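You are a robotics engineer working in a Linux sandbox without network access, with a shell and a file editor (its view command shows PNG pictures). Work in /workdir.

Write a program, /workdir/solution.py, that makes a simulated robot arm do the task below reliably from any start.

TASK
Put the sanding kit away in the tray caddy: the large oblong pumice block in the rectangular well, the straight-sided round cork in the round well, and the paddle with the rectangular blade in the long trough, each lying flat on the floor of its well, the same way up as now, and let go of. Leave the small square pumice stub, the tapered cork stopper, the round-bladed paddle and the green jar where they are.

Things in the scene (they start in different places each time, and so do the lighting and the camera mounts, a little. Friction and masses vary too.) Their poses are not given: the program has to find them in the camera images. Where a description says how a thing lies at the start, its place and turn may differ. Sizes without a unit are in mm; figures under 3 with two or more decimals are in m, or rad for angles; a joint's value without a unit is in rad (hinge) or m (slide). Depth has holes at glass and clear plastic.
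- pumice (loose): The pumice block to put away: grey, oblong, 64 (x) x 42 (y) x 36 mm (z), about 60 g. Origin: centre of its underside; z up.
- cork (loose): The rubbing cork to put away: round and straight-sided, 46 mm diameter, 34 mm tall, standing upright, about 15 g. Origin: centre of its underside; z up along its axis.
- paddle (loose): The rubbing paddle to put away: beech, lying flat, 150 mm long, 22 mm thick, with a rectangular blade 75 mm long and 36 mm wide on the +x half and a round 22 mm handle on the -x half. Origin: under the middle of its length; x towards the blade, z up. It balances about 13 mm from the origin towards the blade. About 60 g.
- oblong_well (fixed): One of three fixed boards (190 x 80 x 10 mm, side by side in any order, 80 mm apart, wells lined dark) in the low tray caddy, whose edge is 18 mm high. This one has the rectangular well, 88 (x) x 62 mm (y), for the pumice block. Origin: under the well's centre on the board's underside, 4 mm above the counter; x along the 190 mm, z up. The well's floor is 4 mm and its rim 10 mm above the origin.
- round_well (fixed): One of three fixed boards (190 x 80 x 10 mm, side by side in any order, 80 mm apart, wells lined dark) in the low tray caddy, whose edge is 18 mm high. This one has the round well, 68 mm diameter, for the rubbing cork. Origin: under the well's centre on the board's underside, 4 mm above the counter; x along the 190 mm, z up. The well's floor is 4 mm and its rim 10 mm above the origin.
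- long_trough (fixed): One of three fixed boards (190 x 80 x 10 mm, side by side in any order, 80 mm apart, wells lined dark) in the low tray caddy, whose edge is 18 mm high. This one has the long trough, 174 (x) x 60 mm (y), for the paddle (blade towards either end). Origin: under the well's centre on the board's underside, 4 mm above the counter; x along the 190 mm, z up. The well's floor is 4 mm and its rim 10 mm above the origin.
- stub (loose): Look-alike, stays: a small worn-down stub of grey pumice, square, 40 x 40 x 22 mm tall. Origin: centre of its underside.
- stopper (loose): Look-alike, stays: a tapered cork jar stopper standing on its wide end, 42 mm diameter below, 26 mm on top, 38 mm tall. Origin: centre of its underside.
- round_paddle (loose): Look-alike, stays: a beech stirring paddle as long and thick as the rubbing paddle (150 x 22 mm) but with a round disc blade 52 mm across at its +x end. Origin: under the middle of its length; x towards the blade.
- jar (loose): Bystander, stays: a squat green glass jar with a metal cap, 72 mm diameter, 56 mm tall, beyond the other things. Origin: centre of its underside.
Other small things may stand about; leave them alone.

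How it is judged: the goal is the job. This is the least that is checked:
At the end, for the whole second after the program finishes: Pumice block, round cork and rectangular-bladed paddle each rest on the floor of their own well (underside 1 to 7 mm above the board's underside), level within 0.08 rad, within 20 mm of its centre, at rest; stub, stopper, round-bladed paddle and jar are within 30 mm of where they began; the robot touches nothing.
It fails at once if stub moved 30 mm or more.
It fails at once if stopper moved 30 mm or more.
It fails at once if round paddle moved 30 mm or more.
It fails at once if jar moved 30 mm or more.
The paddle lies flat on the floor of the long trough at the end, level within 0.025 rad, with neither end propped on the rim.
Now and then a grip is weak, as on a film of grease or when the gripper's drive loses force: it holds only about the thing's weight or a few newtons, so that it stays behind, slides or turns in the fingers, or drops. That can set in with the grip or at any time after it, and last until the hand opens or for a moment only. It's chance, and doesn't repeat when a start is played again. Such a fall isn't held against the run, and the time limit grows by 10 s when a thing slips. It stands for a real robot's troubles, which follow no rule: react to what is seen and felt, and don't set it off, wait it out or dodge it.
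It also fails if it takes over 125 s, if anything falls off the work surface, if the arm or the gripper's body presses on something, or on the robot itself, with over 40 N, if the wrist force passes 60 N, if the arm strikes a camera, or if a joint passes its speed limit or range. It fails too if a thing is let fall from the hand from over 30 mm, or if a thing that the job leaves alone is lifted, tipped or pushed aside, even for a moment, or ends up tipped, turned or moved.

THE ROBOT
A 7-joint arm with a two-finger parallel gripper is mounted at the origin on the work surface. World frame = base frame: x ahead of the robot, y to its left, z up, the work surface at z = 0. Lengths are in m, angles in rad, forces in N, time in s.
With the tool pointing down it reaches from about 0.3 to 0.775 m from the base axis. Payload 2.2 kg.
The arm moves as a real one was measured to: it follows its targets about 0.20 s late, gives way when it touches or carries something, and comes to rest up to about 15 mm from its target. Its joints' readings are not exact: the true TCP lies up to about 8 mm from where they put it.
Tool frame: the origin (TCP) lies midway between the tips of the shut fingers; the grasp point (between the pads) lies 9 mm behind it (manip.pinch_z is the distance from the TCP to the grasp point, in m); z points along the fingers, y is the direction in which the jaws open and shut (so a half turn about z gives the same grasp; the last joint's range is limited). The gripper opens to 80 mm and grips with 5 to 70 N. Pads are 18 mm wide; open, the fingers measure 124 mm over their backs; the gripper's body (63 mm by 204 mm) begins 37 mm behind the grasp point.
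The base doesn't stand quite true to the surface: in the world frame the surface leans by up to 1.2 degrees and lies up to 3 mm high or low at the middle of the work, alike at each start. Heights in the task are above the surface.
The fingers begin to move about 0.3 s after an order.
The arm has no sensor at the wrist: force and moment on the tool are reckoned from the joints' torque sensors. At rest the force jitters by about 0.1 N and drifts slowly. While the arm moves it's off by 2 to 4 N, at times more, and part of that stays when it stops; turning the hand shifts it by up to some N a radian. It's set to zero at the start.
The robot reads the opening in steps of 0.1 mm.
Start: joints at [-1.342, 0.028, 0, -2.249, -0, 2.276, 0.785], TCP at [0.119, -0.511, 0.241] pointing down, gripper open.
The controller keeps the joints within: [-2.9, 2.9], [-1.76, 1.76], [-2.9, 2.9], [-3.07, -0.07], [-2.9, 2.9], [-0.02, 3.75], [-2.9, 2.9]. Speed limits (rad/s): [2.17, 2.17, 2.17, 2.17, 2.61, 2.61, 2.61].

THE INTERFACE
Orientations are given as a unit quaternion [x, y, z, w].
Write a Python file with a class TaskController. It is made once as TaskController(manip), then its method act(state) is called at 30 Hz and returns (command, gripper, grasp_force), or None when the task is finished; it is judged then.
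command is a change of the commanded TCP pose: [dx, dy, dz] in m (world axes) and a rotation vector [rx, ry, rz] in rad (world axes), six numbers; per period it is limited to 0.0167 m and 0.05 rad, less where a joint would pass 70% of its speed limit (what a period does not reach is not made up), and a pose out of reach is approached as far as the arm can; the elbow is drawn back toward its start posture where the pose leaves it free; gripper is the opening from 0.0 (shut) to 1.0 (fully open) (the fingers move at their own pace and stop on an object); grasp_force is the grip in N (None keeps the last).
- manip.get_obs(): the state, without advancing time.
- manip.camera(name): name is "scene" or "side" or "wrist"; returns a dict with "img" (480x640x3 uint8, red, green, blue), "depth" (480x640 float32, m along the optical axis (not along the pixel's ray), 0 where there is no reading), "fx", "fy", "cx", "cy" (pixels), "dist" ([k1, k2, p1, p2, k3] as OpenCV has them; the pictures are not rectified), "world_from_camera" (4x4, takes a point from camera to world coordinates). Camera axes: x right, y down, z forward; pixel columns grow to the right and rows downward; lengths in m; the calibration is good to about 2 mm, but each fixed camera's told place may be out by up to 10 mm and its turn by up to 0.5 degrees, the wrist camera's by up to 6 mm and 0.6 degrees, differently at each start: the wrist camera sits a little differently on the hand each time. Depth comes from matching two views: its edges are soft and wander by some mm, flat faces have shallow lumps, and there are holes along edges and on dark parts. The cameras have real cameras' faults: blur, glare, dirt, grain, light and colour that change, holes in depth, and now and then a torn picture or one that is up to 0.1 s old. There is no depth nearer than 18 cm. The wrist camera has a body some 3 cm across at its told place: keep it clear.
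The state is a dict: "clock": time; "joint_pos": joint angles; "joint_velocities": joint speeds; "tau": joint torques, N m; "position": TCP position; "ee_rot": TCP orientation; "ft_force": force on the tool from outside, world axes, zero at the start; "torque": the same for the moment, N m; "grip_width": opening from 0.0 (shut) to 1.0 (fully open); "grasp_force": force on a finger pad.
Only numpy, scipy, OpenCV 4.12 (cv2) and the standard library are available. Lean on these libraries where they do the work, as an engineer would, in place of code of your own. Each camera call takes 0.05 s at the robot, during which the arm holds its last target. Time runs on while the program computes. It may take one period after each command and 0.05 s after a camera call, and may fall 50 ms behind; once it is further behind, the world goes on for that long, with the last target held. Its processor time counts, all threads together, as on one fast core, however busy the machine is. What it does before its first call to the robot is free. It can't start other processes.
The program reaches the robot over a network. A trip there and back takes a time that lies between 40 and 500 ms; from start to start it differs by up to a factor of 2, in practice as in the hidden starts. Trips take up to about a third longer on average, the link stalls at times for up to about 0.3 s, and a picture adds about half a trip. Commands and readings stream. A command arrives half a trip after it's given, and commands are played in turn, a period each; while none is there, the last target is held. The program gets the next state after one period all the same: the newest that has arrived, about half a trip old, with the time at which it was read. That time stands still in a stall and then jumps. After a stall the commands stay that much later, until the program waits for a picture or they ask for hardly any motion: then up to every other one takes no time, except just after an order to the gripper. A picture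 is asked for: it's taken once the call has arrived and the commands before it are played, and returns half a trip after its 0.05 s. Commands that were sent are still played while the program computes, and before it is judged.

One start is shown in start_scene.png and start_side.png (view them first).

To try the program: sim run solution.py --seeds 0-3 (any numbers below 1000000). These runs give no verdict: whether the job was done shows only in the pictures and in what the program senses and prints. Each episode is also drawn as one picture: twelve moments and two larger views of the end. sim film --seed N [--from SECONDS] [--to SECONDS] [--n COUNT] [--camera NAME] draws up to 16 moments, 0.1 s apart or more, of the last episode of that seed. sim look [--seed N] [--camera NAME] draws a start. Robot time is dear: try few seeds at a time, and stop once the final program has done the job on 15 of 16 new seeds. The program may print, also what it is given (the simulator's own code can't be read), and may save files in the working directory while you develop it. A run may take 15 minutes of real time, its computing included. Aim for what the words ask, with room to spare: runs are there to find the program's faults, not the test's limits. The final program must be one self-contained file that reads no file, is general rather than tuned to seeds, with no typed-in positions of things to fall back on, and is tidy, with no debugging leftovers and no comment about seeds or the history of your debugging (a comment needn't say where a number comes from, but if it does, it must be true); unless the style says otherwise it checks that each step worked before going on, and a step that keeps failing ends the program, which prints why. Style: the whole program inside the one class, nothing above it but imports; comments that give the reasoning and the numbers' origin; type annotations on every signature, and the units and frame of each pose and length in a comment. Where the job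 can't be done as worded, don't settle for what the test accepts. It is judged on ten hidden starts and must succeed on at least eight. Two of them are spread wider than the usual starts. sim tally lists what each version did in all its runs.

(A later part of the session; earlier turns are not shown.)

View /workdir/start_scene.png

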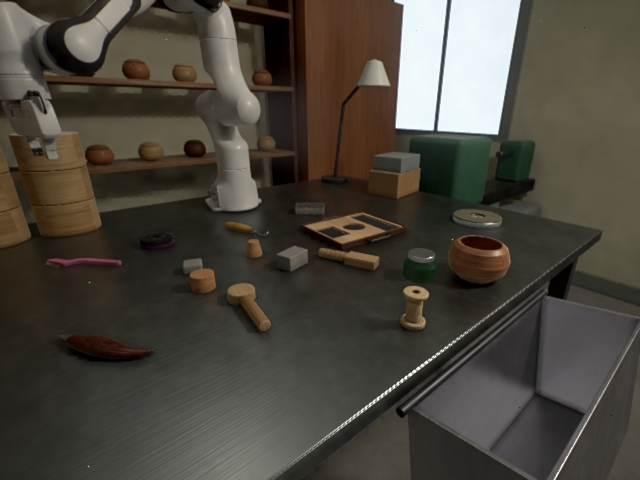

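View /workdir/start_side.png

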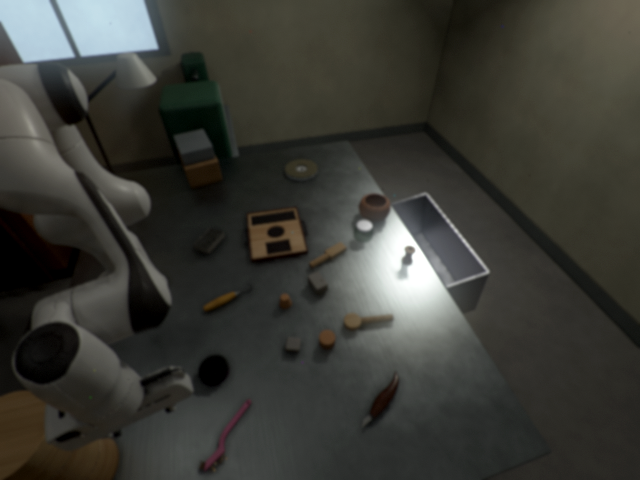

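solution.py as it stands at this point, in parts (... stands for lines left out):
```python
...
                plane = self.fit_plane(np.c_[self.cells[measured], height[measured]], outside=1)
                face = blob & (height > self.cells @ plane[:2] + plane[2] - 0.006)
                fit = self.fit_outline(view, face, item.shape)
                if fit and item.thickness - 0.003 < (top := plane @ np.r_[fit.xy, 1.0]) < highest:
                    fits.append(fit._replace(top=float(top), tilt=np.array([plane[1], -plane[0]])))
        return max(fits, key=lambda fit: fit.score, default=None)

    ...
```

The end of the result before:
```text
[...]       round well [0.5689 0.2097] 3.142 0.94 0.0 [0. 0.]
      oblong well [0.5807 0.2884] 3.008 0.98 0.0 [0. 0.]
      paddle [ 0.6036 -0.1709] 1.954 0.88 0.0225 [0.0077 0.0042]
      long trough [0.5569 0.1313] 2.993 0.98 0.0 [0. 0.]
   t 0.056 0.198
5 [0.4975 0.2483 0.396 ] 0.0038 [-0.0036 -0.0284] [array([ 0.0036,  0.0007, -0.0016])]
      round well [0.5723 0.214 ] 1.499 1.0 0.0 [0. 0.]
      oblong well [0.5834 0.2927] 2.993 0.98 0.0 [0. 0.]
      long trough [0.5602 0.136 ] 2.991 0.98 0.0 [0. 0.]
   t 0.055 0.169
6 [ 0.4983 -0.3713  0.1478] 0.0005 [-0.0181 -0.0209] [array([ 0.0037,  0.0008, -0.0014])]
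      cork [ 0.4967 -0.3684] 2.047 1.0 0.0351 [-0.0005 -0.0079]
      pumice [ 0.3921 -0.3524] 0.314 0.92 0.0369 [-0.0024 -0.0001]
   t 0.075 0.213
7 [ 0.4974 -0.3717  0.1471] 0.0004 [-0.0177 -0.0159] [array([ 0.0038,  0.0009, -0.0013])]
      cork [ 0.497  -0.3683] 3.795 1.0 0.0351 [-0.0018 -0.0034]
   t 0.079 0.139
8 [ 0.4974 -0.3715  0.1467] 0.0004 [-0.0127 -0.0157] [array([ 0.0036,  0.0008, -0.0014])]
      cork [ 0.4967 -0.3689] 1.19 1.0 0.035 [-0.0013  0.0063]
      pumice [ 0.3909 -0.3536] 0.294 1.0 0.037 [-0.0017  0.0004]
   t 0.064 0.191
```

```bash
cd /workdir; python - <<'E'
s=open('solution.py').read()
s=s.replace("""                if fit and item.thickness - 0.003 < (top := plane @ np.r_[fit.xy, 1.0]) < highest:
""","""                plane[2] -= 0.0008  # a cell keeps its highest reading, which noise puts about this high
                if fit and item.thickness - 0.003 < (top := plane @ np.r_[fit.xy, 1.0]) < highest:
""")
open('solution.py','w').write(s)
E
cat > tail.py <<'E'

import pickle, time
Base=TaskController
class Rec:
    def __init__(s,m): s.m=m; s.pics=[]
    def get_obs(s): return s.m.get_obs()
    def camera(s,n):
        c=s.m.camera(n); s.pics.append((n,c,s.m.get_obs())); return c
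class TaskController(Base):
    def __init__(s,m):
        s.rec=Rec(m); s.log=[]; super().__init__(s.rec)
    def act(s,st):
        r=super().act(st)
        g=s.script; names=[]
        while g is not None and getattr(g,'gi_frame',None): names.append(g.gi_code.co_name); g=g.gi_yieldfrom
        s.log.append(dict(st,goal=s.goal.copy(),trim=s.trim.copy(),pose=s.recent[-1],tag='/'.join(names[2:]),op=s.opening))
        if r is None:
            f=f'/workdir/data/r_{time.time():.3f}.pkl'; print(f); pickle.dump((s.rec.pics,s.log),open(f,'wb'))
        return r
    def plan_grasp(s,i,f):
        r=super().plan_grasp(i,f); s.say(f'grasp {np.round(r[0],3)} {r[1:]} fit {f.xy.round(3)} {f.score:.2f} top {f.top:.4f} {f.tilt.round(3)}'); return r
    def plan_carry(s,*a):
        r=super().plan_carry(*a); s.say(f'carry {r[0].round(3)} {r[1]:.3f} w {s.width():.4f} F {s.state["grasp_force"]:.1f}'); return r
    def release(s,w):
        s.say(f'release pose {s.pose().round(4)} F {s.state["ft_force"].round(1)} gf {s.state["grasp_force"]:.1f}'); return super().release(w)
    def set_down(s,t):
        s.say(f'target {t.round(4)} F {s.state["ft_force"].round(1)}'); return super().set_down(t)
E
cat solution.py tail.py > dev.py; sim run dev.py --seeds 0-1
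```

```text
seed 0: ran (79.96 s, 1.16 s of it while the program computed)
  peaks (forces smoothed over 0.04 s; joint_speed as a share of its limit): {'wrist_N': 6.83, 'joint_speed': 0.43}
  printed:
    [ 16.9 s] grasp [ 0.467 -0.311  0.014 -0.004 -0.018 -0.177] (0.07, 0.046) fit [ 0.467 -0.311] 1.00 top 0.0342 [ 0.001 -0.002]
    [ 22.8 s] carry [-0.119 -0.11 ] 0.062 w 0.0446 F 30.0
    [ 24.3 s] the cork slipped out of the fingers
    [ 26.5 s] the cork is not in its well yet, trying again
    [ 26.5 s] grasp [ 0.468 -0.316  0.014 -0.004 -0.019 -0.177] (0.07, 0.046) fit [ 0.468 -0.316] 1.00 top 0.0342 [ 0.004 -0.005]
    [ 32.0 s] carry [-0.12  -0.111] 0.062 w 0.0446 F 30.0
    [ 38.6 s] target [ 0.4581  0.2283  0.0221  0.0152 -0.0276 -0.1773] F [-7.9 -5.1 -1.3]
    [ 40.7 s] release pose [ 0.4596  0.2298  0.0225  0.0147 -0.0261 -0.1887] F [-9.9 -1.7  4.5] gf 30.0
    [ 43.3 s] the cork lies in its well, 2.7 mm off centre, tilted 0.006 rad
    [ 45.9 s] grasp [ 0.433 -0.14   0.014  0.001 -0.022 -0.044] (0.066, 0.042) fit [ 0.433 -0.14 ] 1.00 top 0.0361 [-0.004 -0.005]
    [ 50.7 s] carry [-0.065  0.002] 0.068 w 0.0416 F 30.0
    [ 55.0 s] target [ 0.4436  0.1492  0.0234  0.0128 -0.0276 -0.1754] F [-10.2  -3.2  -0.6]
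    [ 57.1 s] release pose [ 0.4453  0.1498  0.0235  0.0121 -0.0269 -0.1749] F [-12.1  -4.4   5.4] gf 30.0
    [ 60.0 s] the pumice lies in its well, 3.4 mm off centre, tilted 0.005 rad
    [ 61.6 s] grasp [ 0.512  0.006  0.013  0.006 -0.027 -0.214] (0.06, 0.036) fit [0.526 0.003] 0.98 top 0.0218 [0.001 0.008]
    [ 66.4 s] carry [0.137 0.024] 0.069 w 0.0356 F 30.0
    [ 71.7 s] target [ 0.4593  0.3099  0.0205  0.0172 -0.0278 -0.1714] F [-8.  -3.  -1.3]
    [ 74.1 s] release pose [ 0.4585  0.3098  0.0256  0.016  -0.0277 -0.1783] F [-9.7 -3.3 -0.3] gf 30.0
    [ 76.9 s] the paddle lies in its well, 6.1 mm off centre, tilted 0.010 rad
    [ 78.4 s] done: all three lie in their wells
    /workdir/data/r_1799219074.312.pkl
seed 1: ran (74.73 s, 1.07 s of it while the program computed)
  peaks (forces smoothed over 0.04 s; joint_speed as a share of its limit): {'wrist_N': 6.38, 'joint_speed': 0.48}
  printed:
    [ 15.0 s] grasp [ 0.476  0.006  0.014 -0.    -0.023  0.199] (0.07, 0.046) fit [0.476 0.006] 1.00 top 0.0342 [ 0.01  -0.001]
    [ 19.7 s] carry [ 0. -0.] 0.044 w 0.0446 F 30.0
    [ 22.8 s] target [ 0.4767  0.1684  0.0221  0.006  -0.0248  0.1993] F [1.9 8.4 0.5]
    [ 24.5 s] release pose [ 0.4764  0.1681  0.0223  0.0031 -0.0203  0.1989] F [-2.6  7.1 13.4] gf 30.0
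    [ 27.0 s] the cork lies in its well, 2.3 mm off centre, tilted 0.007 rad
    [ 30.3 s] grasp [ 0.335 -0.353  0.013 -0.017 -0.012  1.079] (0.066, 0.042) fit [ 0.335 -0.353] 1.00 top 0.0361 [ 0.002 -0.001]
    [ 35.0 s] carry [-0.029  0.144] 0.044 w 0.0416 F 30.0
    [ 42.2 s] target [ 0.447   0.3271  0.0238  0.0113 -0.0247  0.2033] F [1.4 8.2 0.5]
    [ 43.7 s] release pose [ 0.4468  0.3278  0.0241  0.0066 -0.0159  0.2001] F [-1.8  6.6  4.4] gf 30.0
    [ 46.2 s] the pumice lies in its well, 1.1 mm off centre, tilted 0.003 rad
    [ 49.5 s] grasp [ 0.703 -0.15   0.014 -0.013 -0.021  1.277] (0.06, 0.036) fit [ 0.699 -0.164] 0.99 top 0.0217 [ 0.012 -0.005]
    [ 54.2 s] carry [-0.015 -0.114] 0.071 w 0.0355 F 30.0
    [ 55.5 s] the paddle slipped out of the fingers
    [ 57.5 s] the paddle is not in its well yet, trying again
    [ 57.5 s] grasp [ 0.711 -0.153  0.014 -0.013 -0.022  1.287] (0.06, 0.036) fit [ 0.707 -0.166] 0.99 top 0.0217 [ 0.014 -0.002]
    [ 62.2 s] carry [-0.013 -0.116] 0.071 w 0.0355 F 30.0
    [ 68.1 s] target [ 0.4761  0.2506  0.0219  0.0092 -0.0243  0.2039] F [ 1.   8.  -1.2]
    [ 69.7 s] release pose [ 0.4778  0.251   0.0272  0.0059 -0.0249  0.2032] F [-0.5  6.1  4. ] gf 30.0
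    [ 72.0 s] the paddle lies in its well, 1.6 mm off centre, tilted 0.015 rad
    [ 73.2 s] done: all three lie in their wells
    /workdir/data/r_1799219063.193.pkl
seed 0 drawn, picture: /workdir/pics/film_6_0.png
seed 1 drawn, picture: /workdir/pics/film_6_1.png
2 run
```

View /workdir/pics/film_6_0.png

```bash
cd /workdir; cat > tr.py <<'E'
import pickle,sys,numpy as np
np.set_printoptions(precision=1,suppress=True,linewidth=200,floatmode='fixed')
pics,log=pickle.load(open(sys.argv[1],'rb')); a,b,k=float(sys.argv[2]),float(sys.argv[3]),int(sys.argv[4])
for s in [s for s in log if a<=s['clock']<=b][::k]:
    print(f"{s['clock']:.2f} gz {s['goal'][2]*1e3:.1f} z {s['pose'][2]*1e3:.1f} err",(s['pose']-s['goal'])*1e3,'trim',s['trim'][:3]*1e3,s['ft_force'],f"w {s['grip_width']*80:.1f} {s['grasp_force']:.1f}",s['tag'].replace('transfer/',''))
E
python tr.py data/r_1799219074.312.pkl 61.5 75 4;  python tr.py data/r_1799219074.312.pkl 22.6 24.4 2; echo; python tr.py data/r_1799219063.193.pkl 54 55.6 2; python tr.py data/r_1799219063.193.pkl 22.5 25.6 3
```

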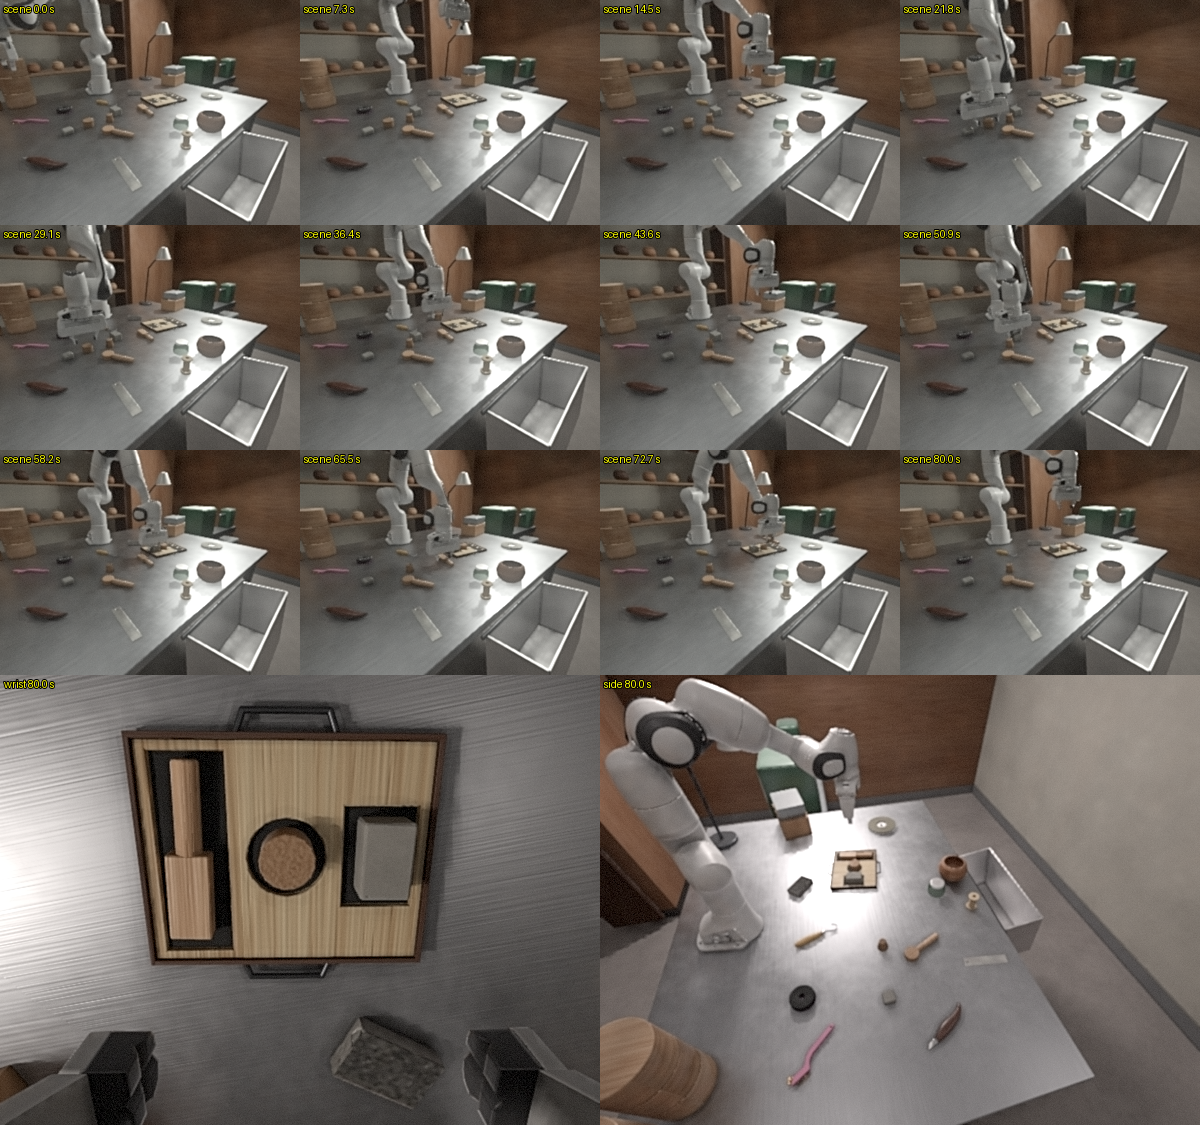

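```text
61.63 gz 208.9 z 208.6 err [ -8.9  -0.5  -0.3  -9.1 -13.3  -2.0] trim [-6.2  0.4  1.2] [-7.4 -4.2 -0.5] w 80.0 0.0 pick/move
61.82 gz 185.9 z 208.6 err [-5.1 -1.3 22.6 -9.7 -9.7 -3.7] trim [-6.2  0.4  1.2] [-7.5 -4.1 -0.6] w 80.0 0.0 pick/move
61.95 gz 143.7 z 208.5 err [  2.0  -2.5  64.7 -11.0  -2.8  -6.3] trim [-6.2  0.4  1.2] [-7.4 -4.0 -0.3] w 80.0 0.0 pick/move
62.08 gz 96.3 z 202.9 err [  8.8  -3.3 106.6 -12.5  11.2  -9.2] trim [-6.2  0.4  1.2] [-6.7 -3.2  2.1] w 80.0 0.0 pick/move
62.22 gz 57.6 z 177.7 err [ 11.9  -2.9 120.1 -11.3  14.4 -12.2] trim [-6.2  0.4  1.2] [-8.6 -3.4  1.5] w 73.1 0.0 pick/move
62.35 gz 41.6 z 133.5 err [  6.5  -1.3  91.9  -9.0  14.2 -10.5] trim [-6.2  0.4  1.2] [-9.8 -2.9  1.3] w 61.8 0.0 pick/move
62.48 gz 41.6 z 85.7 err [-3.3  0.2 44.1 -7.5 15.1 -7.3] trim [-6.2  0.4  1.2] [-9.9 -3.4 -0.8] w 60.1 0.0 pick/settle/wait
62.62 gz 41.6 z 50.6 err [-10.2   0.7   9.0  -7.8  18.7  -5.4] trim [-6.2  0.4  1.2] [-8.8 -2.3 -2.1] w 60.0 0.0 pick/settle/wait
62.76 gz 41.6 z 36.7 err [-12.8   0.2  -4.9  -8.3  19.8  -5.5] trim [-5.4  0.4  1.5] [-9.2 -3.3 -1.9] w 60.0 0.0 pick/settle/wait
62.89 gz 41.6 z 37.1 err [-11.4  -0.0  -4.6  -7.3  15.8  -6.4] trim [-2.5  0.4  2.7] [-9.4 -2.5 -1.1] w 60.0 0.0 pick/settle/wait
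63.02 gz 41.6 z 37.9 err [-9.9  0.0 -3.7 -6.3 13.0 -6.8] trim [0.0 0.4 3.6] [-9.9 -2.7 -1.4] w 60.0 0.0 pick/settle/wait
63.16 gz 41.6 z 39.1 err [-7.6  0.3 -2.5 -4.6  9.0 -6.2] trim [2.1 0.4 4.4] [-9.6 -3.0 -0.3] w 60.0 0.0 pick/settle/wait
63.28 gz 41.6 z 40.4 err [-5.2  0.3 -1.2 -2.9  4.7 -5.1] trim [3.6 0.3 4.8] [-9.2 -2.8 -1.1] w 60.0 0.0 pick/settle/wait
63.42 gz 41.6 z 41.7 err [-2.8  0.2  0.1 -1.1  0.2 -3.9] trim [4.4 0.2 4.9] [-9.7 -2.5 -0.8] w 60.0 0.0 pick/settle/wait
63.56 gz 41.6 z 42.7 err [-1.0  0.1  1.1  0.3 -2.9 -2.9] trim [4.8 0.2 4.7] [-9.6 -3.0 -0.9] w 60.0 0.0 pick/settle/wait
63.68 gz 39.2 z 43.3 err [ 0.0  0.1  4.1  1.4 -4.9 -2.2] trim [4.9 0.2 4.6] [-9.4 -3.5 -1.0] w 60.0 0.0 pick/move
63.83 gz 30.9 z 43.6 err [ 0.7  0.1 12.7  2.4 -6.0 -1.8] trim [4.8 0.1 4.6] [-9.4 -3.4 -1.0] w 60.0 0.0 pick/move
63.95 gz 20.9 z 43.7 err [ 0.8  0.2 22.8  3.0 -6.2 -1.7] trim [4.6 0.1 4.6] [-9.3 -3.4 -1.0] w 60.0 0.0 pick/move
64.08 gz 13.7 z 42.1 err [ 0.0  0.4 28.4  3.7 -3.8 -1.5] trim [4.5 0.0 4.6] [-9.0 -3.6  0.2] w 60.0 0.0 pick/move
64.22 gz 12.6 z 35.9 err [-1.5  0.4 23.2  3.7 -1.3 -1.3] trim [ 4.6 -0.0  4.6] [-9.4 -3.8  0.9] w 60.0 0.0 pick/settle/wait
64.35 gz 12.6 z 26.8 err [-2.9  0.4 14.2  3.3  1.7 -1.3] trim [ 4.6 -0.0  4.6] [-10.0  -3.8   1.9] w 60.0 0.0 pick/settle/wait
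64.49 gz 12.6 z 19.7 err [-3.2  0.3  7.1  2.9  4.5 -1.4] trim [ 4.6 -0.0  4.6] [-9.3 -3.4  1.6] w 60.0 0.0 pick/settle/wait
64.62 gz 12.6 z 17.8 err [-2.4  0.3  5.2  3.1  4.8 -1.5] trim [ 5.1 -0.1  3.6] [-9.5 -3.5  1.7] w 60.0 0.0 pick/settle/wait
64.75 gz 12.6 z 18.1 err [-1.4  0.4  5.5  3.6  3.3 -1.7] trim [ 5.5 -0.2  2.4] [-9.4 -3.2  1.4] w 60.0 0.0 pick/settle/wait
64.88 gz 12.6 z 18.4 err [-0.9  0.4  5.8  3.9  2.5 -2.0] trim [ 5.7 -0.3  1.0] [-9.7 -3.3  1.2] w 60.0 0.0 pick/settle/wait
65.03 gz 12.6 z 18.0 err [-0.7  0.3  5.4  4.0  1.7 -2.0] trim [ 5.9 -0.3 -0.4] [-9.6 -3.5  1.1] w 60.0 0.0 pick/settle/wait
65.16 gz 12.6 z 16.9 err [-0.5  0.3  4.3  3.8  1.0 -2.0] trim [ 6.1 -0.4 -1.5] [-9.6 -3.5  1.0] w 60.0 0.0 pick/settle/wait
65.28 gz 12.6 z 15.5 err [-0.4  0.3  2.9  3.6  0.7 -2.1] trim [ 6.2 -0.5 -2.3] [-9.4 -2.9  1.1] w 60.0 0.0 pick/settle/wait
65.42 gz 12.6 z 14.0 err [-0.3  0.2  1.4  3.4  0.4 -2.1] trim [ 6.3 -0.6 -2.8] [-9.2 -3.0  1.0] w 60.0 0.0 pick/settle/wait
65.55 gz 12.6 z 12.9 err [-0.1  0.2  0.3  3.3  0.2 -2.1] trim [ 6.3 -0.6 -2.9] [-9.2 -2.8  1.1] w 60.0 0.0 pick/wait
65.57 gz 12.6 z 12.8 err [-0.1  0.2  0.2  3.3  0.2 -2.1] trim [ 6.3 -0.6 -2.9] [-9.2 -2.8  1.1] w 60.0 0.0 pick/wait
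65.83 gz 12.6 z 11.8 err [ 0.2  0.2 -0.8  3.2  0.0 -2.1] trim [ 6.3 -0.6 -2.9] [-9.3 -3.3  1.4] w 60.0 0.0 pick/wait
65.95 gz 12.6 z 11.7 err [ 0.3  0.2 -0.9  3.2 -0.1 -2.1] trim [ 6.3 -0.6 -2.9] [-9.2 -3.4  1.3] w 58.4 0.0 pick/wait
66.08 gz 12.6 z 11.8 err [ 0.4  0.2 -0.8  3.2 -0.2 -2.1] trim [ 6.3 -0.6 -2.9] [-9.1 -3.4  1.3] w 46.8 0.0 pick/wait
66.22 gz 12.6 z 11.8 err [ 0.4  0.3 -0.8  3.2 -0.3 -2.0] trim [ 6.3 -0.6 -2.9] [-9.2 -3.4  1.6] w 35.6 30.0 pick/wait
66.36 gz 12.6 z 11.8 err [ 0.4  0.3 -0.8  3.3 -0.3 -2.0] trim [ 6.3 -0.6 -2.9] [-9.1 -3.3  1.4] w 35.6 30.0 pick/wait
66.49 gz 19.1 z 11.8 err [ 0.4  0.3 -7.3  3.4 -0.3 -1.7] trim [ 6.2 -0.6 -2.9] [-9.1 -3.3  1.6] w 35.6 30.0 move
66.62 gz 34.9 z 11.8 err [  0.4   0.3 -23.1   3.4  -0.2  -1.2] trim [ 6.1 -0.7 -2.9] [-9.1 -3.3  1.5] w 35.6 30.0 move
66.75 gz 54.1 z 11.8 err [  0.4   0.3 -42.3   3.4  -0.3  -0.7] trim [ 6.0 -0.8 -2.9] [-9.1 -3.3  1.1] w 35.6 30.0 move
66.88 gz 71.3 z 12.3 err [  1.2   0.3 -59.0   3.1  -1.7   0.6] trim [ 5.8 -0.8 -2.9] [-9.2 -3.4  0.0] w 35.6 30.0 move
67.03 gz 80.6 z 17.7 err [  4.7   0.4 -62.9   2.8 -11.2   2.6] trim [ 5.0 -0.9 -2.9] [-8.8 -3.2 -2.0] w 35.6 30.0 move
67.15 gz 81.1 z 30.7 err [  7.1  -0.3 -50.4   3.6 -16.3   4.7] trim [ 4.7 -0.9 -2.9] [-7.3 -2.2 -2.4] w 35.6 30.0 move
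67.29 gz 81.1 z 51.1 err [  5.3  -4.8 -30.0   5.0 -19.5   6.5] trim [ 4.7 -0.9 -2.9] [-8.8 -2.9 -0.0] w 35.6 30.0 move
67.42 gz 81.1 z 67.2 err [ -3.4 -13.1 -13.9   5.8 -21.3   7.1] trim [ 4.7 -0.9 -2.9] [-7.8 -2.8  0.3] w 35.6 30.0 move
67.55 gz 81.1 z 73.7 err [-17.4 -24.6  -7.4   5.6 -21.3   7.2] trim [ 4.7 -0.9 -2.9] [-8.9 -3.1 -0.8] w 35.6 30.0 move
67.68 gz 81.1 z 74.3 err [-32.5 -37.6  -6.8   5.3 -19.7   9.3] trim [ 4.7 -0.9 -2.9] [-8.5 -3.7 -1.3] w 35.6 30.0 move
67.82 gz 81.1 z 75.9 err [-45.8 -48.9  -5.2   6.4 -19.1  12.3] trim [ 4.7 -0.9 -2.9] [-8.5 -3.8 -0.8] w 35.6 30.0 move
67.96 gz 81.1 z 79.5 err [-51.4 -56.2  -1.6   7.6 -20.9  13.3] trim [ 4.7 -0.9 -2.9] [-9.5 -4.3  0.6] w 35.6 30.0 move
68.08 gz 81.1 z 81.7 err [-52.7 -62.1   0.6   8.7 -22.2  13.6] trim [ 4.7 -0.9 -2.9] [-10.8  -3.1  -0.2] w 35.6 30.0 move
68.22 gz 81.1 z 82.5 err [-49.0 -65.7   1.4   9.7 -22.1  13.8] trim [ 4.7 -0.9 -2.9] [-9.6 -4.3 -0.4] w 35.6 30.0 move
68.36 gz 81.1 z 82.2 err [-40.9 -67.2   1.1  10.6 -21.3  13.9] trim [ 4.7 -0.9 -2.9] [-8.3 -4.0 -2.1] w 35.6 30.0 move
68.49 gz 81.1 z 81.7 err [-30.8 -68.5   0.6  11.4 -20.2  13.8] trim [ 4.7 -0.9 -2.9] [-8.0 -4.3 -2.3] w 35.6 30.0 move
68.62 gz 81.1 z 81.1 err [-19.0 -69.8   0.0  11.9 -19.1  13.5] trim [ 4.7 -0.9 -2.9] [-9.6 -4.7 -1.3] w 35.6 30.0 move
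68.75 gz 81.1 z 80.4 err [ -4.7 -68.6  -0.7  12.5 -18.0  13.6] trim [ 4.7 -0.9 -2.9] [-9.0 -3.2 -1.5] w 35.6 30.0 move
68.89 gz 81.1 z 79.5 err [ 10.5 -65.0  -1.6  13.0 -16.8  13.8] trim [ 4.7 -0.9 -2.9] [-10.7  -3.0  -1.3] w 35.6 30.0 move
69.02 gz 81.1 z 78.6 err [ 25.3 -63.0  -2.5  13.3 -15.9  13.8] trim [ 4.7 -0.9 -2.9] [-8.5 -2.4 -1.4] w 35.6 30.0 move
69.15 gz 81.1 z 77.6 err [ 39.4 -58.9  -3.4  13.6 -15.1  14.1] trim [ 4.7 -0.9 -2.9] [-8.0 -3.4 -1.9] w 35.6 30.0 move
69.29 gz 81.1 z 76.9 err [ 51.7 -52.7  -4.2  13.5 -13.6  14.6] trim [ 4.7 -0.9 -2.9] [-9.0 -3.1 -2.1] w 35.6 30.0 move
69.42 gz 81.1 z 76.3 err [ 64.7 -47.4  -4.8  13.2 -11.6  14.8] trim [ 4.7 -0.9 -2.9] [-9.1 -2.5 -2.5] w 35.6 30.0 move
69.56 gz 81.1 z 72.4 err [ 72.1 -39.7  -8.7   9.5  -1.0  15.3] trim [ 4.7 -0.9 -2.9] [-7.5 -3.4 -3.6] w 35.6 30.0 move
69.68 gz 81.1 z 69.1 err [ 76.4 -34.1 -11.9   5.8   7.2  15.7] trim [ 4.7 -0.9 -2.9] [-7.2 -4.4 -2.4] w 35.6 30.0 move
69.83 gz 81.1 z 67.8 err [ 73.9 -26.5 -13.3   3.8  10.0  16.6] trim [ 4.7 -0.9 -2.9] [-7.0 -1.8 -2.2] w 35.6 30.0 move
69.96 gz 81.1 z 67.9 err [ 67.6 -19.9 -13.2   2.6  10.9  17.6] trim [ 4.7 -0.9 -2.9] [-8.4 -2.5 -1.4] w 35.6 30.0 move
70.08 gz 81.1 z 68.4 err [ 57.7 -14.1 -12.7   1.4  11.3  18.6] trim [ 4.7 -0.9 -2.9] [-7.2 -1.6 -2.0] w 35.6 30.0 move
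70.22 gz 81.1 z 68.9 err [ 42.2  -7.8 -12.2   0.3  11.6  19.7] trim [ 4.7 -0.9 -2.9] [-7.9 -4.6 -1.8] w 35.6 30.0 move
70.35 gz 81.1 z 69.3 err [ 26.6  -2.7 -11.7  -0.7  11.7  20.6] trim [ 4.7 -0.9 -2.9] [-8.6 -3.8 -0.5] w 35.6 30.0 settle/wait
70.49 gz 81.1 z 70.0 err [ 14.4   0.5 -11.1  -1.1  11.8  21.0] trim [ 4.7 -0.9 -2.9] [-7.4 -1.4 -0.0] w 35.6 30.0 settle/wait
70.62 gz 81.1 z 70.7 err [  8.6   1.4 -10.4  -1.2  11.7  21.3] trim [ 4.2 -1.0 -2.2] [-7.5 -2.0  0.2] w 35.6 30.0 settle/wait
70.75 gz 81.1 z 71.4 err [ 6.9  0.9 -9.7 -1.0 11.2 21.2] trim [ 2.5 -1.3  0.1] [-7.5 -2.4  0.3] w 35.6 30.0 settle/wait
70.88 gz 81.1 z 71.7 err [ 6.6  0.7 -9.4 -0.8 10.8 21.2] trim [ 0.9 -1.4  2.4] [-7.5 -2.7  0.3] w 35.6 30.0 settle/wait
71.03 gz 81.1 z 71.8 err [ 6.4  0.6 -9.3 -0.6 10.4 20.4] trim [-0.7 -1.6  4.7] [-7.5 -2.5 -0.1] w 35.6 30.0 settle/wait
71.15 gz 81.1 z 72.8 err [ 5.8  0.3 -8.3  0.1  9.2 16.9] trim [-2.2 -1.7  6.8] [-7.5 -2.4 -0.1] w 35.6 30.0 settle/wait
71.29 gz 81.1 z 75.0 err [ 4.5  0.2 -6.1  0.5  6.8 12.1] trim [-3.4 -1.7  8.4] [-8.2 -2.9 -0.7] w 35.6 30.0 settle/wait
71.42 gz 81.1 z 77.4 err [ 3.0  0.2 -3.7  0.6  4.4  7.7] trim [-4.2 -1.8  9.6] [-7.7 -3.1 -0.1] w 35.6 30.0 settle/wait
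71.55 gz 81.1 z 79.8 err [ 1.3  0.3 -1.3  0.5  1.9  3.3] trim [-4.7 -1.9 10.1] [-7.9 -3.0 -0.9] w 35.6 30.0 settle/wait
71.68 gz 80.5 z 81.9 err [-0.2  0.2  1.4  0.3 -0.2 -0.5] trim [-4.8 -1.9 10.1] [-8.0 -3.0 -1.4] w 35.6 30.0 set_down/move
71.82 gz 76.4 z 83.4 err [-1.3 -0.0  7.1  0.1 -1.7 -3.3] trim [-4.5 -1.9 10.1] [-7.6 -3.1 -1.7] w 35.6 30.0 set_down/move
71.96 gz 69.1 z 84.4 err [-2.2 -0.3 15.3 -0.3 -2.8 -5.0] trim [-4.1 -1.9 10.1] [-7.5 -3.3 -1.3] w 35.6 30.0 set_down/move
72.09 gz 59.7 z 84.5 err [-2.6 -0.5 24.7 -0.5 -3.5 -5.6] trim [-3.5 -1.8 10.1] [-7.3 -3.5 -1.2] w 35.6 30.0 set_down/move
72.22 gz 49.5 z 83.6 err [-3.2 -1.3 34.1 -0.4 -4.4 -5.8] trim [-2.8 -1.6 10.1] [-7.2 -3.0 -0.8] w 35.6 30.0 set_down/move
72.35 gz 39.3 z 81.6 err [-4.3 -2.3 42.2  0.0 -5.4 -6.1] trim [-1.9 -1.1 10.1] [-7.7 -3.1 -0.8] w 35.6 30.0 set_down/move
72.48 gz 30.4 z 76.0 err [-5.1 -3.1 45.6  0.6 -5.9 -6.4] trim [-0.7 -0.4 10.1] [-7.0 -3.3  0.0] w 35.6 30.0 set_down/move
72.62 gz 23.8 z 65.9 err [-6.0 -3.8 42.1  0.5 -5.0 -6.8] trim [ 0.6  0.4 10.1] [-7.6 -3.6  0.3] w 35.6 30.0 set_down/move
72.75 gz 20.6 z 55.5 err [-7.3 -4.8 34.9  0.1 -3.3 -7.2] trim [ 2.2  1.5 10.1] [-8.6 -3.5 -0.2] w 35.6 30.0 set_down/move
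72.89 gz 20.5 z 44.8 err [-8.3 -5.6 24.4 -0.6 -1.1 -7.5] trim [ 2.7  1.8 10.1] [-9.6 -2.1 -0.6] w 35.6 30.0 set_down/wait
73.02 gz 20.5 z 37.7 err [-7.6 -5.1 17.2 -1.0  0.3 -7.6] trim [ 2.7  1.8 10.1] [-8.6 -2.6 -1.6] w 35.6 30.0 set_down/wait
73.15 gz 20.5 z 32.9 err [-6.0 -3.9 12.4 -1.3  1.2 -7.7] trim [ 2.7  1.8 10.1] [-9.0 -2.5 -1.0] w 35.6 30.0 set_down/wait
73.29 gz 19.8 z 31.0 err [-4.2 -2.7 11.2 -1.1  1.0 -7.8] trim [ 3.9  2.5 10.1] [-9.1 -2.8 -0.5] w 35.6 30.0 set_down/move
73.42 gz 18.1 z 31.0 err [-3.3 -2.2 12.9 -0.7 -0.1 -7.7] trim [ 4.7  3.1 10.1] [-9.9 -3.4 -0.9] w 35.6 30.0 set_down/move
73.55 gz 15.7 z 31.2 err [-3.0 -1.9 15.5 -0.5 -0.9 -7.5] trim [ 5.5  3.6 10.1] [-9.9 -3.7 -1.2] w 35.6 30.0 set_down/move
73.68 gz 13.2 z 31.3 err [-2.5 -1.5 18.2 -0.1 -1.7 -7.3] trim [ 6.1  4.0 10.1] [-9.7 -3.4 -1.1] w 35.6 30.0 set_down/move
73.82 gz 10.8 z 30.6 err [-1.9 -1.0 19.8 -0.1 -1.7 -7.1] trim [ 6.6  4.3 10.1] [-9.9 -3.3 -0.7] w 35.6 30.0 set_down/move
73.95 gz 9.1 z 28.8 err [-1.4 -0.6 19.6 -0.8 -0.7 -7.0] trim [ 7.0  4.4 10.1] [-10.0  -2.8  -0.9] w 35.6 30.0 set_down/move
74.08 gz 8.5 z 26.3 err [-0.9 -0.2 17.8 -1.1 -0.0 -7.0] trim [ 7.2  4.5 10.1] [-10.0  -3.5  -0.3] w 35.6 30.0 set_down/move
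74.22 gz 23.6 z 23.6 err [-0.4  0.2  0.0 -1.4  0.6 -7.0] trim [ 7.2  4.5 10.1] [-10.4  -3.6  -0.4] w 35.6 30.0 release/wait
74.35 gz 23.6 z 21.3 err [ 0.1  0.5 -2.3 -1.5  1.0 -7.0] trim [ 7.2  4.5 10.1] [-10.2  -3.6  -0.5] w 35.6 30.0 release/wait
74.38 gz 23.6 z 20.9 err [ 0.2  0.6 -2.7 -1.5  1.0 -7.1] trim [ 7.2  4.5 10.1] [-10.4  -3.7  -0.5] w 35.6 30.0 release/wait
74.62 gz 23.6 z 24.8 err [ 4.2  3.3  1.2  4.3 -7.7 -7.1] trim [ 7.2  4.5 10.1] [-10.1  -3.4  -0.3] w 35.6 30.0 release/wait
74.75 gz 23.6 z 26.9 err [  5.3   4.0   3.4   6.5 -11.1  -7.0] trim [ 7.2  4.5 10.1] [-10.4  -3.8  -0.3] w 41.6 0.0 release/wait
74.88 gz 29.2 z 27.6 err [  5.6   4.3  -1.6   7.0 -12.1  -6.8] trim [ 6.2  3.8 10.1] [-10.3  -3.4  -0.7] w 47.6 0.0 rise
22.61 gz 13.9 z 13.2 err [ 0.6 -0.4 -0.7  0.0  0.5 -0.3] trim [ 5.2 -4.3 -2.7] [-8.4 -1.3 -0.1] w 45.0 30.1 pick/wait
22.67 gz 13.9 z 13.2 err [ 0.6 -0.4 -0.7 -0.0  0.5 -0.3] trim [ 5.2 -4.3 -2.7] [-8.4 -1.3 -0.3] w 44.6 30.0 pick/wait
22.73 gz 13.9 z 13.2 err [ 0.6 -0.4 -0.7 -0.0  0.5 -0.3] trim [ 5.2 -4.3 -2.7] [-8.4 -1.2 -0.2] w 44.6 30.0 pick/wait
22.81 gz 15.8 z 13.2 err [ 0.6 -0.4 -2.6 -0.0  0.5 -0.3] trim [ 5.1 -4.3 -2.7] [-8.3 -1.2 -0.4] w 44.8 12.6 move
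22.88 gz 21.0 z 13.2 err [ 0.6 -0.5 -7.8 -0.0  0.6 -0.3] trim [ 5.1 -4.2 -2.7] [-8.3 -1.1 -0.3] w 45.5 1.2 move
22.93 gz 28.6 z 13.2 err [  0.6  -0.5 -15.4  -0.0   0.6  -0.3] trim [ 5.0 -4.2 -2.7] [-8.3 -1.1 -0.4] w 45.7 0.5 move
23.01 gz 37.7 z 13.2 err [  0.7  -0.5 -24.5  -0.2   0.4  -0.3] trim [ 4.9 -4.1 -2.7] [-8.5 -1.2 -0.3] w 45.7 0.5 move
23.07 gz 47.5 z 13.6 err [  1.2  -0.8 -33.9  -0.8  -0.4  -0.2] trim [ 4.8 -4.0 -2.7] [-8.5 -1.7 -0.5] w 45.7 0.5 move
23.14 gz 57.0 z 14.7 err [  2.2  -1.5 -42.4  -2.5  -2.5  -0.2] trim [ 4.6 -3.9 -2.7] [-8.2 -1.7 -1.9] w 45.7 0.5 move
23.21 gz 65.5 z 17.6 err [  3.8  -2.5 -47.9  -5.7  -6.9  -0.1] trim [ 4.2 -3.6 -2.7] [-9.5 -0.8 -2.2] w 45.7 0.5 move
23.27 gz 72.0 z 22.1 err [  5.4  -3.5 -49.9  -8.4 -11.1   0.0] trim [ 3.6 -3.2 -2.7] [-9.8 -1.3 -2.8] w 45.7 0.5 move
23.34 gz 75.7 z 30.3 err [  7.4  -4.6 -45.4 -10.0 -14.3   0.2] trim [ 2.8 -2.7 -2.7] [-8.6 -1.5 -2.7] w 45.5 0.5 move
23.41 gz 76.2 z 39.4 err [  9.1  -5.5 -36.8 -10.3 -16.1   0.2] trim [ 2.3 -2.4 -2.7] [-8.8 -2.1 -2.4] w 38.5 0.0 wait
23.48 gz 76.2 z 49.0 err [ 10.6  -6.3 -27.2 -10.1 -17.5   0.2] trim [ 2.3 -2.4 -2.7] [-8.8 -1.7 -1.4] w 25.4 0.0 wait
23.53 gz 76.2 z 56.9 err [ 11.4  -6.8 -19.3  -9.8 -18.2   0.2] trim [ 2.3 -2.4 -2.7] [-8.3 -2.3 -0.9] w 13.7 0.0 wait
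23.60 gz 76.2 z 63.9 err [ 11.5  -6.9 -12.3  -9.3 -18.7   0.0] trim [ 2.3 -2.4 -2.7] [-7.6 -4.0 -1.5] w 3.6 0.0 wait
23.67 gz 76.2 z 68.2 err [ 11.0  -6.7  -7.9  -9.1 -18.8  -0.1] trim [ 2.3 -2.4 -2.7] [-8.9 -4.4 -1.1] w 0.8 0.0 wait
23.73 gz 76.2 z 70.1 err [ 10.0  -6.3  -6.1  -8.8 -18.3  -0.2] trim [ 2.3 -2.4 -2.7] [-8.9 -4.7 -1.1] w 0.4 0.0 wait
23.81 gz 76.2 z 70.1 err [  9.0  -5.7  -6.1  -8.1 -17.0  -0.2] trim [ 2.3 -2.4 -2.7] [-8.7 -4.4 -1.3] w 0.4 0.0 wait
23.87 gz 76.2 z 69.4 err [  8.2  -5.2  -6.8  -7.1 -15.4  -0.1] trim [ 2.3 -2.4 -2.7] [-8.9 -4.5 -1.4] w 0.4 0.0 wait
23.94 gz 76.2 z 68.7 err [  7.4  -4.6  -7.4  -6.1 -13.7  -0.1] trim [ 2.3 -2.4 -2.7] [-8.5 -4.0 -1.6] w 0.4 0.0 wait
24.01 gz 76.2 z 68.4 err [  7.0  -4.4  -7.8  -5.6 -13.0  -0.1] trim [ 2.3 -2.4 -2.7] [-8.8 -4.2 -1.8] w 0.4 0.0 wait
24.06 gz 76.2 z 68.3 err [  6.9  -4.3  -7.9  -5.5 -12.7  -0.0] trim [ 2.3 -2.4 -2.7] [-8.4 -4.3 -2.1] w 0.4 0.0 wait
24.06 gz 76.2 z 68.3 err [  6.9  -4.3  -7.9  -5.5 -12.7  -0.0] trim [ 2.3 -2.4 -2.7] [-8.4 -4.3 -2.1] w 0.4 0.0 wait
24.06 gz 76.2 z 68.3 err [  6.9  -4.3  -7.9  -5.5 -12.7  -0.0] trim [ 2.3 -2.4 -2.7] [-8.4 -4.3 -2.1] w 0.4 0.0 wait
24.06 gz 76.2 z 68.3 err [  6.9  -4.3  -7.9  -5.5 -12.7  -0.0] trim [ 2.3 -2.4 -2.7] [-8.4 -4.3 -2.1] w 0.4 0.0 wait
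24.33 gz 79.6 z 68.3 err [  6.9  -4.2 -11.3  -5.4 -12.7  -0.1] trim [ 1.5 -1.9 -2.7] [-8.3 -4.4 -1.9] w 0.4 0.0 rise
24.40 gz 89.0 z 68.3 err [  6.9  -4.2 -20.7  -5.4 -12.7  -0.1] trim [ 0.6 -1.4 -2.7] [-8.3 -4.5 -1.9] w 0.4 0.0 rise

54.02 gz 14.1 z 14.7 err [ 1.4 -0.5  0.6  1.1  2.9  4.3] trim [ 5.8 -2.9 -0.8] [-5.0 11.0  1.2] w 38.7 0.0 pick/wait
54.09 gz 14.1 z 14.7 err [ 1.5 -0.5  0.6  1.1  2.8  4.4] trim [ 5.8 -2.9 -0.8] [-5.0 11.0  1.2] w 35.5 30.0 pick/wait
54.16 gz 14.1 z 14.7 err [ 1.5 -0.5  0.6  1.1  2.8  4.5] trim [ 5.8 -2.9 -0.8] [-5.0 11.0  1.2] w 35.5 30.0 pick/wait
54.23 gz 14.6 z 14.7 err [ 1.5 -0.5  0.2  1.1  2.8  4.6] trim [ 5.7 -2.9 -0.8] [-5.1 11.1  1.3] w 35.5 30.0 move
54.30 gz 17.7 z 14.8 err [ 1.5 -0.6 -3.0  1.0  2.6  4.6] trim [ 5.6 -2.8 -0.8] [-5.0 11.0  1.4] w 35.7 3.1 move
54.36 gz 23.5 z 14.8 err [ 1.5 -0.6 -8.8  1.1  2.5  4.7] trim [ 5.4 -2.7 -0.8] [-5.0 11.1  1.3] w 35.7 1.7 move
54.42 gz 31.2 z 14.8 err [  1.5  -0.6 -16.5   1.1   2.5   4.8] trim [ 5.2 -2.7 -0.8] [-5.2 11.1  1.3] w 35.7 1.6 move
54.49 gz 40.2 z 14.8 err [  1.6  -0.6 -25.4   1.0   2.3   4.8] trim [ 5.0 -2.6 -0.8] [-5.2 11.1  1.0] w 35.7 1.6 move
54.56 gz 49.8 z 15.0 err [  1.8  -0.6 -34.8   0.9   1.7   4.8] trim [ 4.8 -2.5 -0.8] [-5.4 11.1  0.4] w 35.7 1.6 move
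54.63 gz 59.5 z 16.6 err [  2.6  -0.8 -42.9   0.4  -0.6   4.9] trim [ 4.5 -2.4 -0.8] [-4.6 10.9 -0.5] w 35.7 1.6 move
54.70 gz 68.5 z 20.5 err [  4.2  -1.1 -48.0  -0.7  -5.9   5.0] trim [ 4.1 -2.3 -0.8] [-3.7 10.8 -1.9] w 35.7 1.6 move
54.76 gz 76.2 z 26.0 err [  6.5  -1.6 -50.1  -2.2 -13.2   5.0] trim [ 3.4 -2.1 -0.8] [-4.2 11.2 -2.8] w 34.3 0.0 move
54.83 gz 76.2 z 34.4 err [  9.2  -2.1 -41.8  -3.5 -20.6   5.0] trim [ 3.4 -2.1 -0.8] [-3.5 10.3 -1.6] w 21.2 0.0 wait
54.89 gz 76.2 z 44.3 err [ 11.3  -2.4 -31.9  -4.1 -25.0   4.9] trim [ 3.4 -2.1 -0.8] [-3.5 11.5 -0.9] w 8.0 0.0 wait
54.97 gz 76.2 z 55.9 err [ 12.9  -2.7 -20.3  -4.2 -27.5   4.7] trim [ 3.4 -2.1 -0.8] [-3.0 12.2 -1.6] w 1.7 0.0 wait
55.02 gz 76.2 z 63.8 err [ 13.5  -2.8 -12.4  -4.1 -28.8   4.5] trim [ 3.4 -2.1 -0.8] [-2.0 12.6 -0.3] w 0.4 0.0 wait
55.09 gz 76.2 z 70.0 err [ 13.5  -2.8  -6.1  -4.0 -29.5   4.4] trim [ 3.4 -2.1 -0.8] [-3.2 11.6 -0.1] w 0.4 0.0 wait
55.17 gz 76.2 z 73.3 err [ 12.9  -2.7  -2.9  -3.7 -29.2   4.2] trim [ 3.4 -2.1 -0.8] [-3.1 12.4 -0.3] w 0.4 0.0 wait
55.23 gz 76.2 z 73.6 err [ 12.1  -2.6  -2.6  -3.5 -28.1   4.2] trim [ 3.4 -2.1 -0.8] [-3.3 12.6 -0.6] w 0.4 0.0 wait
55.29 gz 76.2 z 72.6 err [ 11.1  -2.4  -3.6  -3.2 -25.8   4.3] trim [ 3.4 -2.1 -0.8] [-2.8 12.1 -0.8] w 0.4 0.0 wait
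55.36 gz 76.2 z 71.4 err [ 10.0  -2.2  -4.8  -2.8 -23.0   4.4] trim [ 3.4 -2.1 -0.8] [-2.9 12.0 -0.4] w 0.4 0.0 wait
55.42 gz 76.2 z 70.6 err [  9.2  -2.1  -5.6  -2.5 -21.1   4.5] trim [ 3.4 -2.1 -0.8] [-2.9 12.0 -0.2] w 0.4 0.0 wait
55.49 gz 77.1 z 70.2 err [  8.9  -2.0  -6.9  -2.4 -20.2   4.7] trim [ 2.9 -2.0 -0.8] [-2.8 12.3 -0.4] w 0.4 0.0 rise
55.56 gz 83.8 z 70.0 err [  8.8  -1.9 -13.7  -2.3 -20.0   4.7] trim [ 1.8 -1.8 -0.8] [-2.7 12.2 -0.3] w 0.4 0.0 rise
22.53 gz 58.5 z 57.2 err [ 1.0 -0.7 -1.3  1.6  1.4 -1.1] trim [3.5 0.7 1.1] [1.6 8.5 0.2] w 44.6 30.0 settle/wait
22.62 gz 58.5 z 57.2 err [ 0.9 -0.3 -1.3  0.9  1.6 -1.1] trim [3.3 0.8 1.4] [1.4 8.5 0.5] w 44.6 30.0 settle/wait
22.73 gz 58.5 z 57.2 err [ 0.7 -0.0 -1.3  0.3  1.7 -1.1] trim [3.2 0.8 1.6] [1.8 8.6 0.4] w 44.6 30.0 settle/wait
22.82 gz 58.3 z 57.2 err [ 0.6  0.2 -1.1 -0.1  1.7 -0.9] trim [3.0 0.8 1.8] [1.9 8.4 0.5] w 44.6 30.0 set_down/move
22.93 gz 55.1 z 57.2 err [ 0.6  0.3  2.1 -0.4  1.5 -0.8] trim [2.9 0.7 1.8] [2.0 8.6 0.6] w 44.6 30.0 set_down/move
23.03 gz 49.1 z 57.2 err [ 0.6  0.3  8.1 -0.6  1.5 -0.6] trim [2.8 0.7 1.8] [1.8 8.6 0.6] w 44.6 30.0 set_down/move
23.12 gz 41.6 z 57.2 err [ 0.6  0.3 15.6 -0.8  1.4 -0.6] trim [2.7 0.6 1.8] [1.8 8.6 0.7] w 44.6 30.0 set_down/move
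23.23 gz 33.9 z 56.2 err [ 0.1  0.0 22.3 -1.6  3.2 -0.6] trim [2.7 0.6 1.8] [2.5 8.8 1.2] w 44.6 30.0 set_down/move
23.33 gz 27.3 z 52.6 err [-1.7 -0.7 25.3 -4.2  9.8 -0.7] trim [2.8 0.7 1.8] [2.1 8.6 1.7] w 44.6 30.0 set_down/move
23.43 gz 23.0 z 46.8 err [-3.5 -1.4 23.8 -6.5 15.9 -0.9] trim [3.4 0.9 1.8] [3.0 8.9 1.2] w 44.6 30.0 set_down/move
23.52 gz 22.1 z 40.4 err [-4.4 -1.8 18.3 -7.2 17.8 -1.0] trim [3.9 1.1 1.8] [2.3 9.3 1.0] w 44.6 30.0 set_down/wait
23.62 gz 22.1 z 33.3 err [-4.6 -1.9 11.2 -7.3 18.0 -1.0] trim [3.9 1.1 1.8] [2.1 9.0 0.7] w 44.6 30.0 set_down/wait
23.73 gz 22.1 z 27.5 err [-4.1 -1.7  5.4 -7.0 17.2 -1.0] trim [3.9 1.1 1.8] [2.2 8.9 0.1] w 44.6 30.0 set_down/wait
23.83 gz 22.1 z 24.8 err [-3.4 -1.5  2.7 -7.0 16.8 -1.0] trim [3.9 1.1 1.8] [2.9 8.3 0.5] w 44.6 30.0 set_down/wait
23.93 gz 21.9 z 24.2 err [-2.8 -1.3  2.2 -6.9 16.3 -0.9] trim [4.2 1.2 1.8] [2.6 8.4 0.1] w 44.6 30.0 set_down/move
24.03 gz 21.1 z 24.5 err [-2.0 -1.0  3.4 -6.6 15.1 -0.8] trim [4.6 1.4 1.8] [ 2.5  8.6 -0.1] w 44.6 30.0 set_down/move
24.13 gz 19.7 z 24.7 err [-1.6 -0.9  5.0 -6.3 14.1 -0.7] trim [4.9 1.6 1.8] [ 2.0  8.3 -0.2] w 44.6 30.0 set_down/move
24.23 gz 18.0 z 24.9 err [-1.2 -0.7  6.9 -5.6 12.0 -0.6] trim [5.2 1.7 1.8] [1.9 8.5 0.0] w 44.6 30.0 set_down/move
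24.32 gz 16.1 z 24.7 err [-0.7 -0.5  8.6 -4.7  9.4 -0.6] trim [5.3 1.8 1.8] [1.8 8.5 0.2] w 44.6 30.0 set_down/move
24.43 gz 14.2 z 23.7 err [-0.4 -0.3  9.5 -3.7  6.6 -0.5] trim [5.4 1.9 1.8] [1.3 8.7 0.1] w 44.6 30.0 set_down/move
24.52 gz 20.3 z 22.3 err [-0.3 -0.2  2.0 -2.9  4.5 -0.4] trim [5.4 1.9 1.8] [-2.6  7.1 13.4] w 44.6 30.0 release/wait
24.62 gz 20.3 z 22.4 err [ 0.6  0.0  2.0 -1.5  0.5 -0.4] trim [5.4 1.9 1.8] [1.2 8.4 3.3] w 44.6 30.0 release/wait
24.73 gz 20.3 z 22.4 err [ 1.0  0.2  2.1 -0.6 -1.7 -0.4] trim [5.4 1.9 1.8] [1.4 8.7 1.9] w 44.6 30.0 release/wait
24.82 gz 20.3 z 22.5 err [ 1.1  0.2  2.1 -0.6 -1.8 -0.4] trim [5.4 1.9 1.8] [1.6 8.8 1.2] w 44.6 30.0 release/wait
24.93 gz 20.3 z 22.5 err [ 1.1  0.3  2.1 -0.6 -1.8 -0.4] trim [5.4 1.9 1.8] [1.9 9.0 0.3] w 45.0 0.0 release/wait
25.02 gz 20.3 z 22.5 err [ 1.1  0.3  2.1 -0.7 -1.8 -0.3] trim [5.4 1.9 1.8] [1.9 8.9 0.1] w 52.3 0.0 release/wait
25.13 gz 22.9 z 22.5 err [ 1.1  0.3 -0.5 -0.8 -1.9 -0.2] trim [5.3 1.9 1.8] [2.0 9.0 0.3] w 57.5 0.0 rise
25.23 gz 35.4 z 22.5 err [  1.1   0.3 -12.9  -0.8  -1.9  -0.2] trim [5.1 1.8 1.8] [1.9 9.0 0.2] w 57.9 0.0 rise
25.32 gz 55.9 z 22.5 err [  1.1   0.3 -33.4  -0.9  -1.9  -0.1] trim [4.9 1.8 1.8] [2.0 9.0 0.2] w 58.0 0.0 rise
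25.43 gz 81.8 z 23.5 err [  2.0   0.6 -58.3  -0.0  -4.3  -0.1] trim [4.6 1.7 1.8] [ 1.7  8.8 -0.6] w 58.0 0.0 rise
25.52 gz 110.7 z 29.1 err [  4.3   1.4 -81.6   1.9 -10.0  -0.2] trim [4.0 1.5 1.8] [ 2.0  8.5 -2.3] w 58.0 0.0 rise
```

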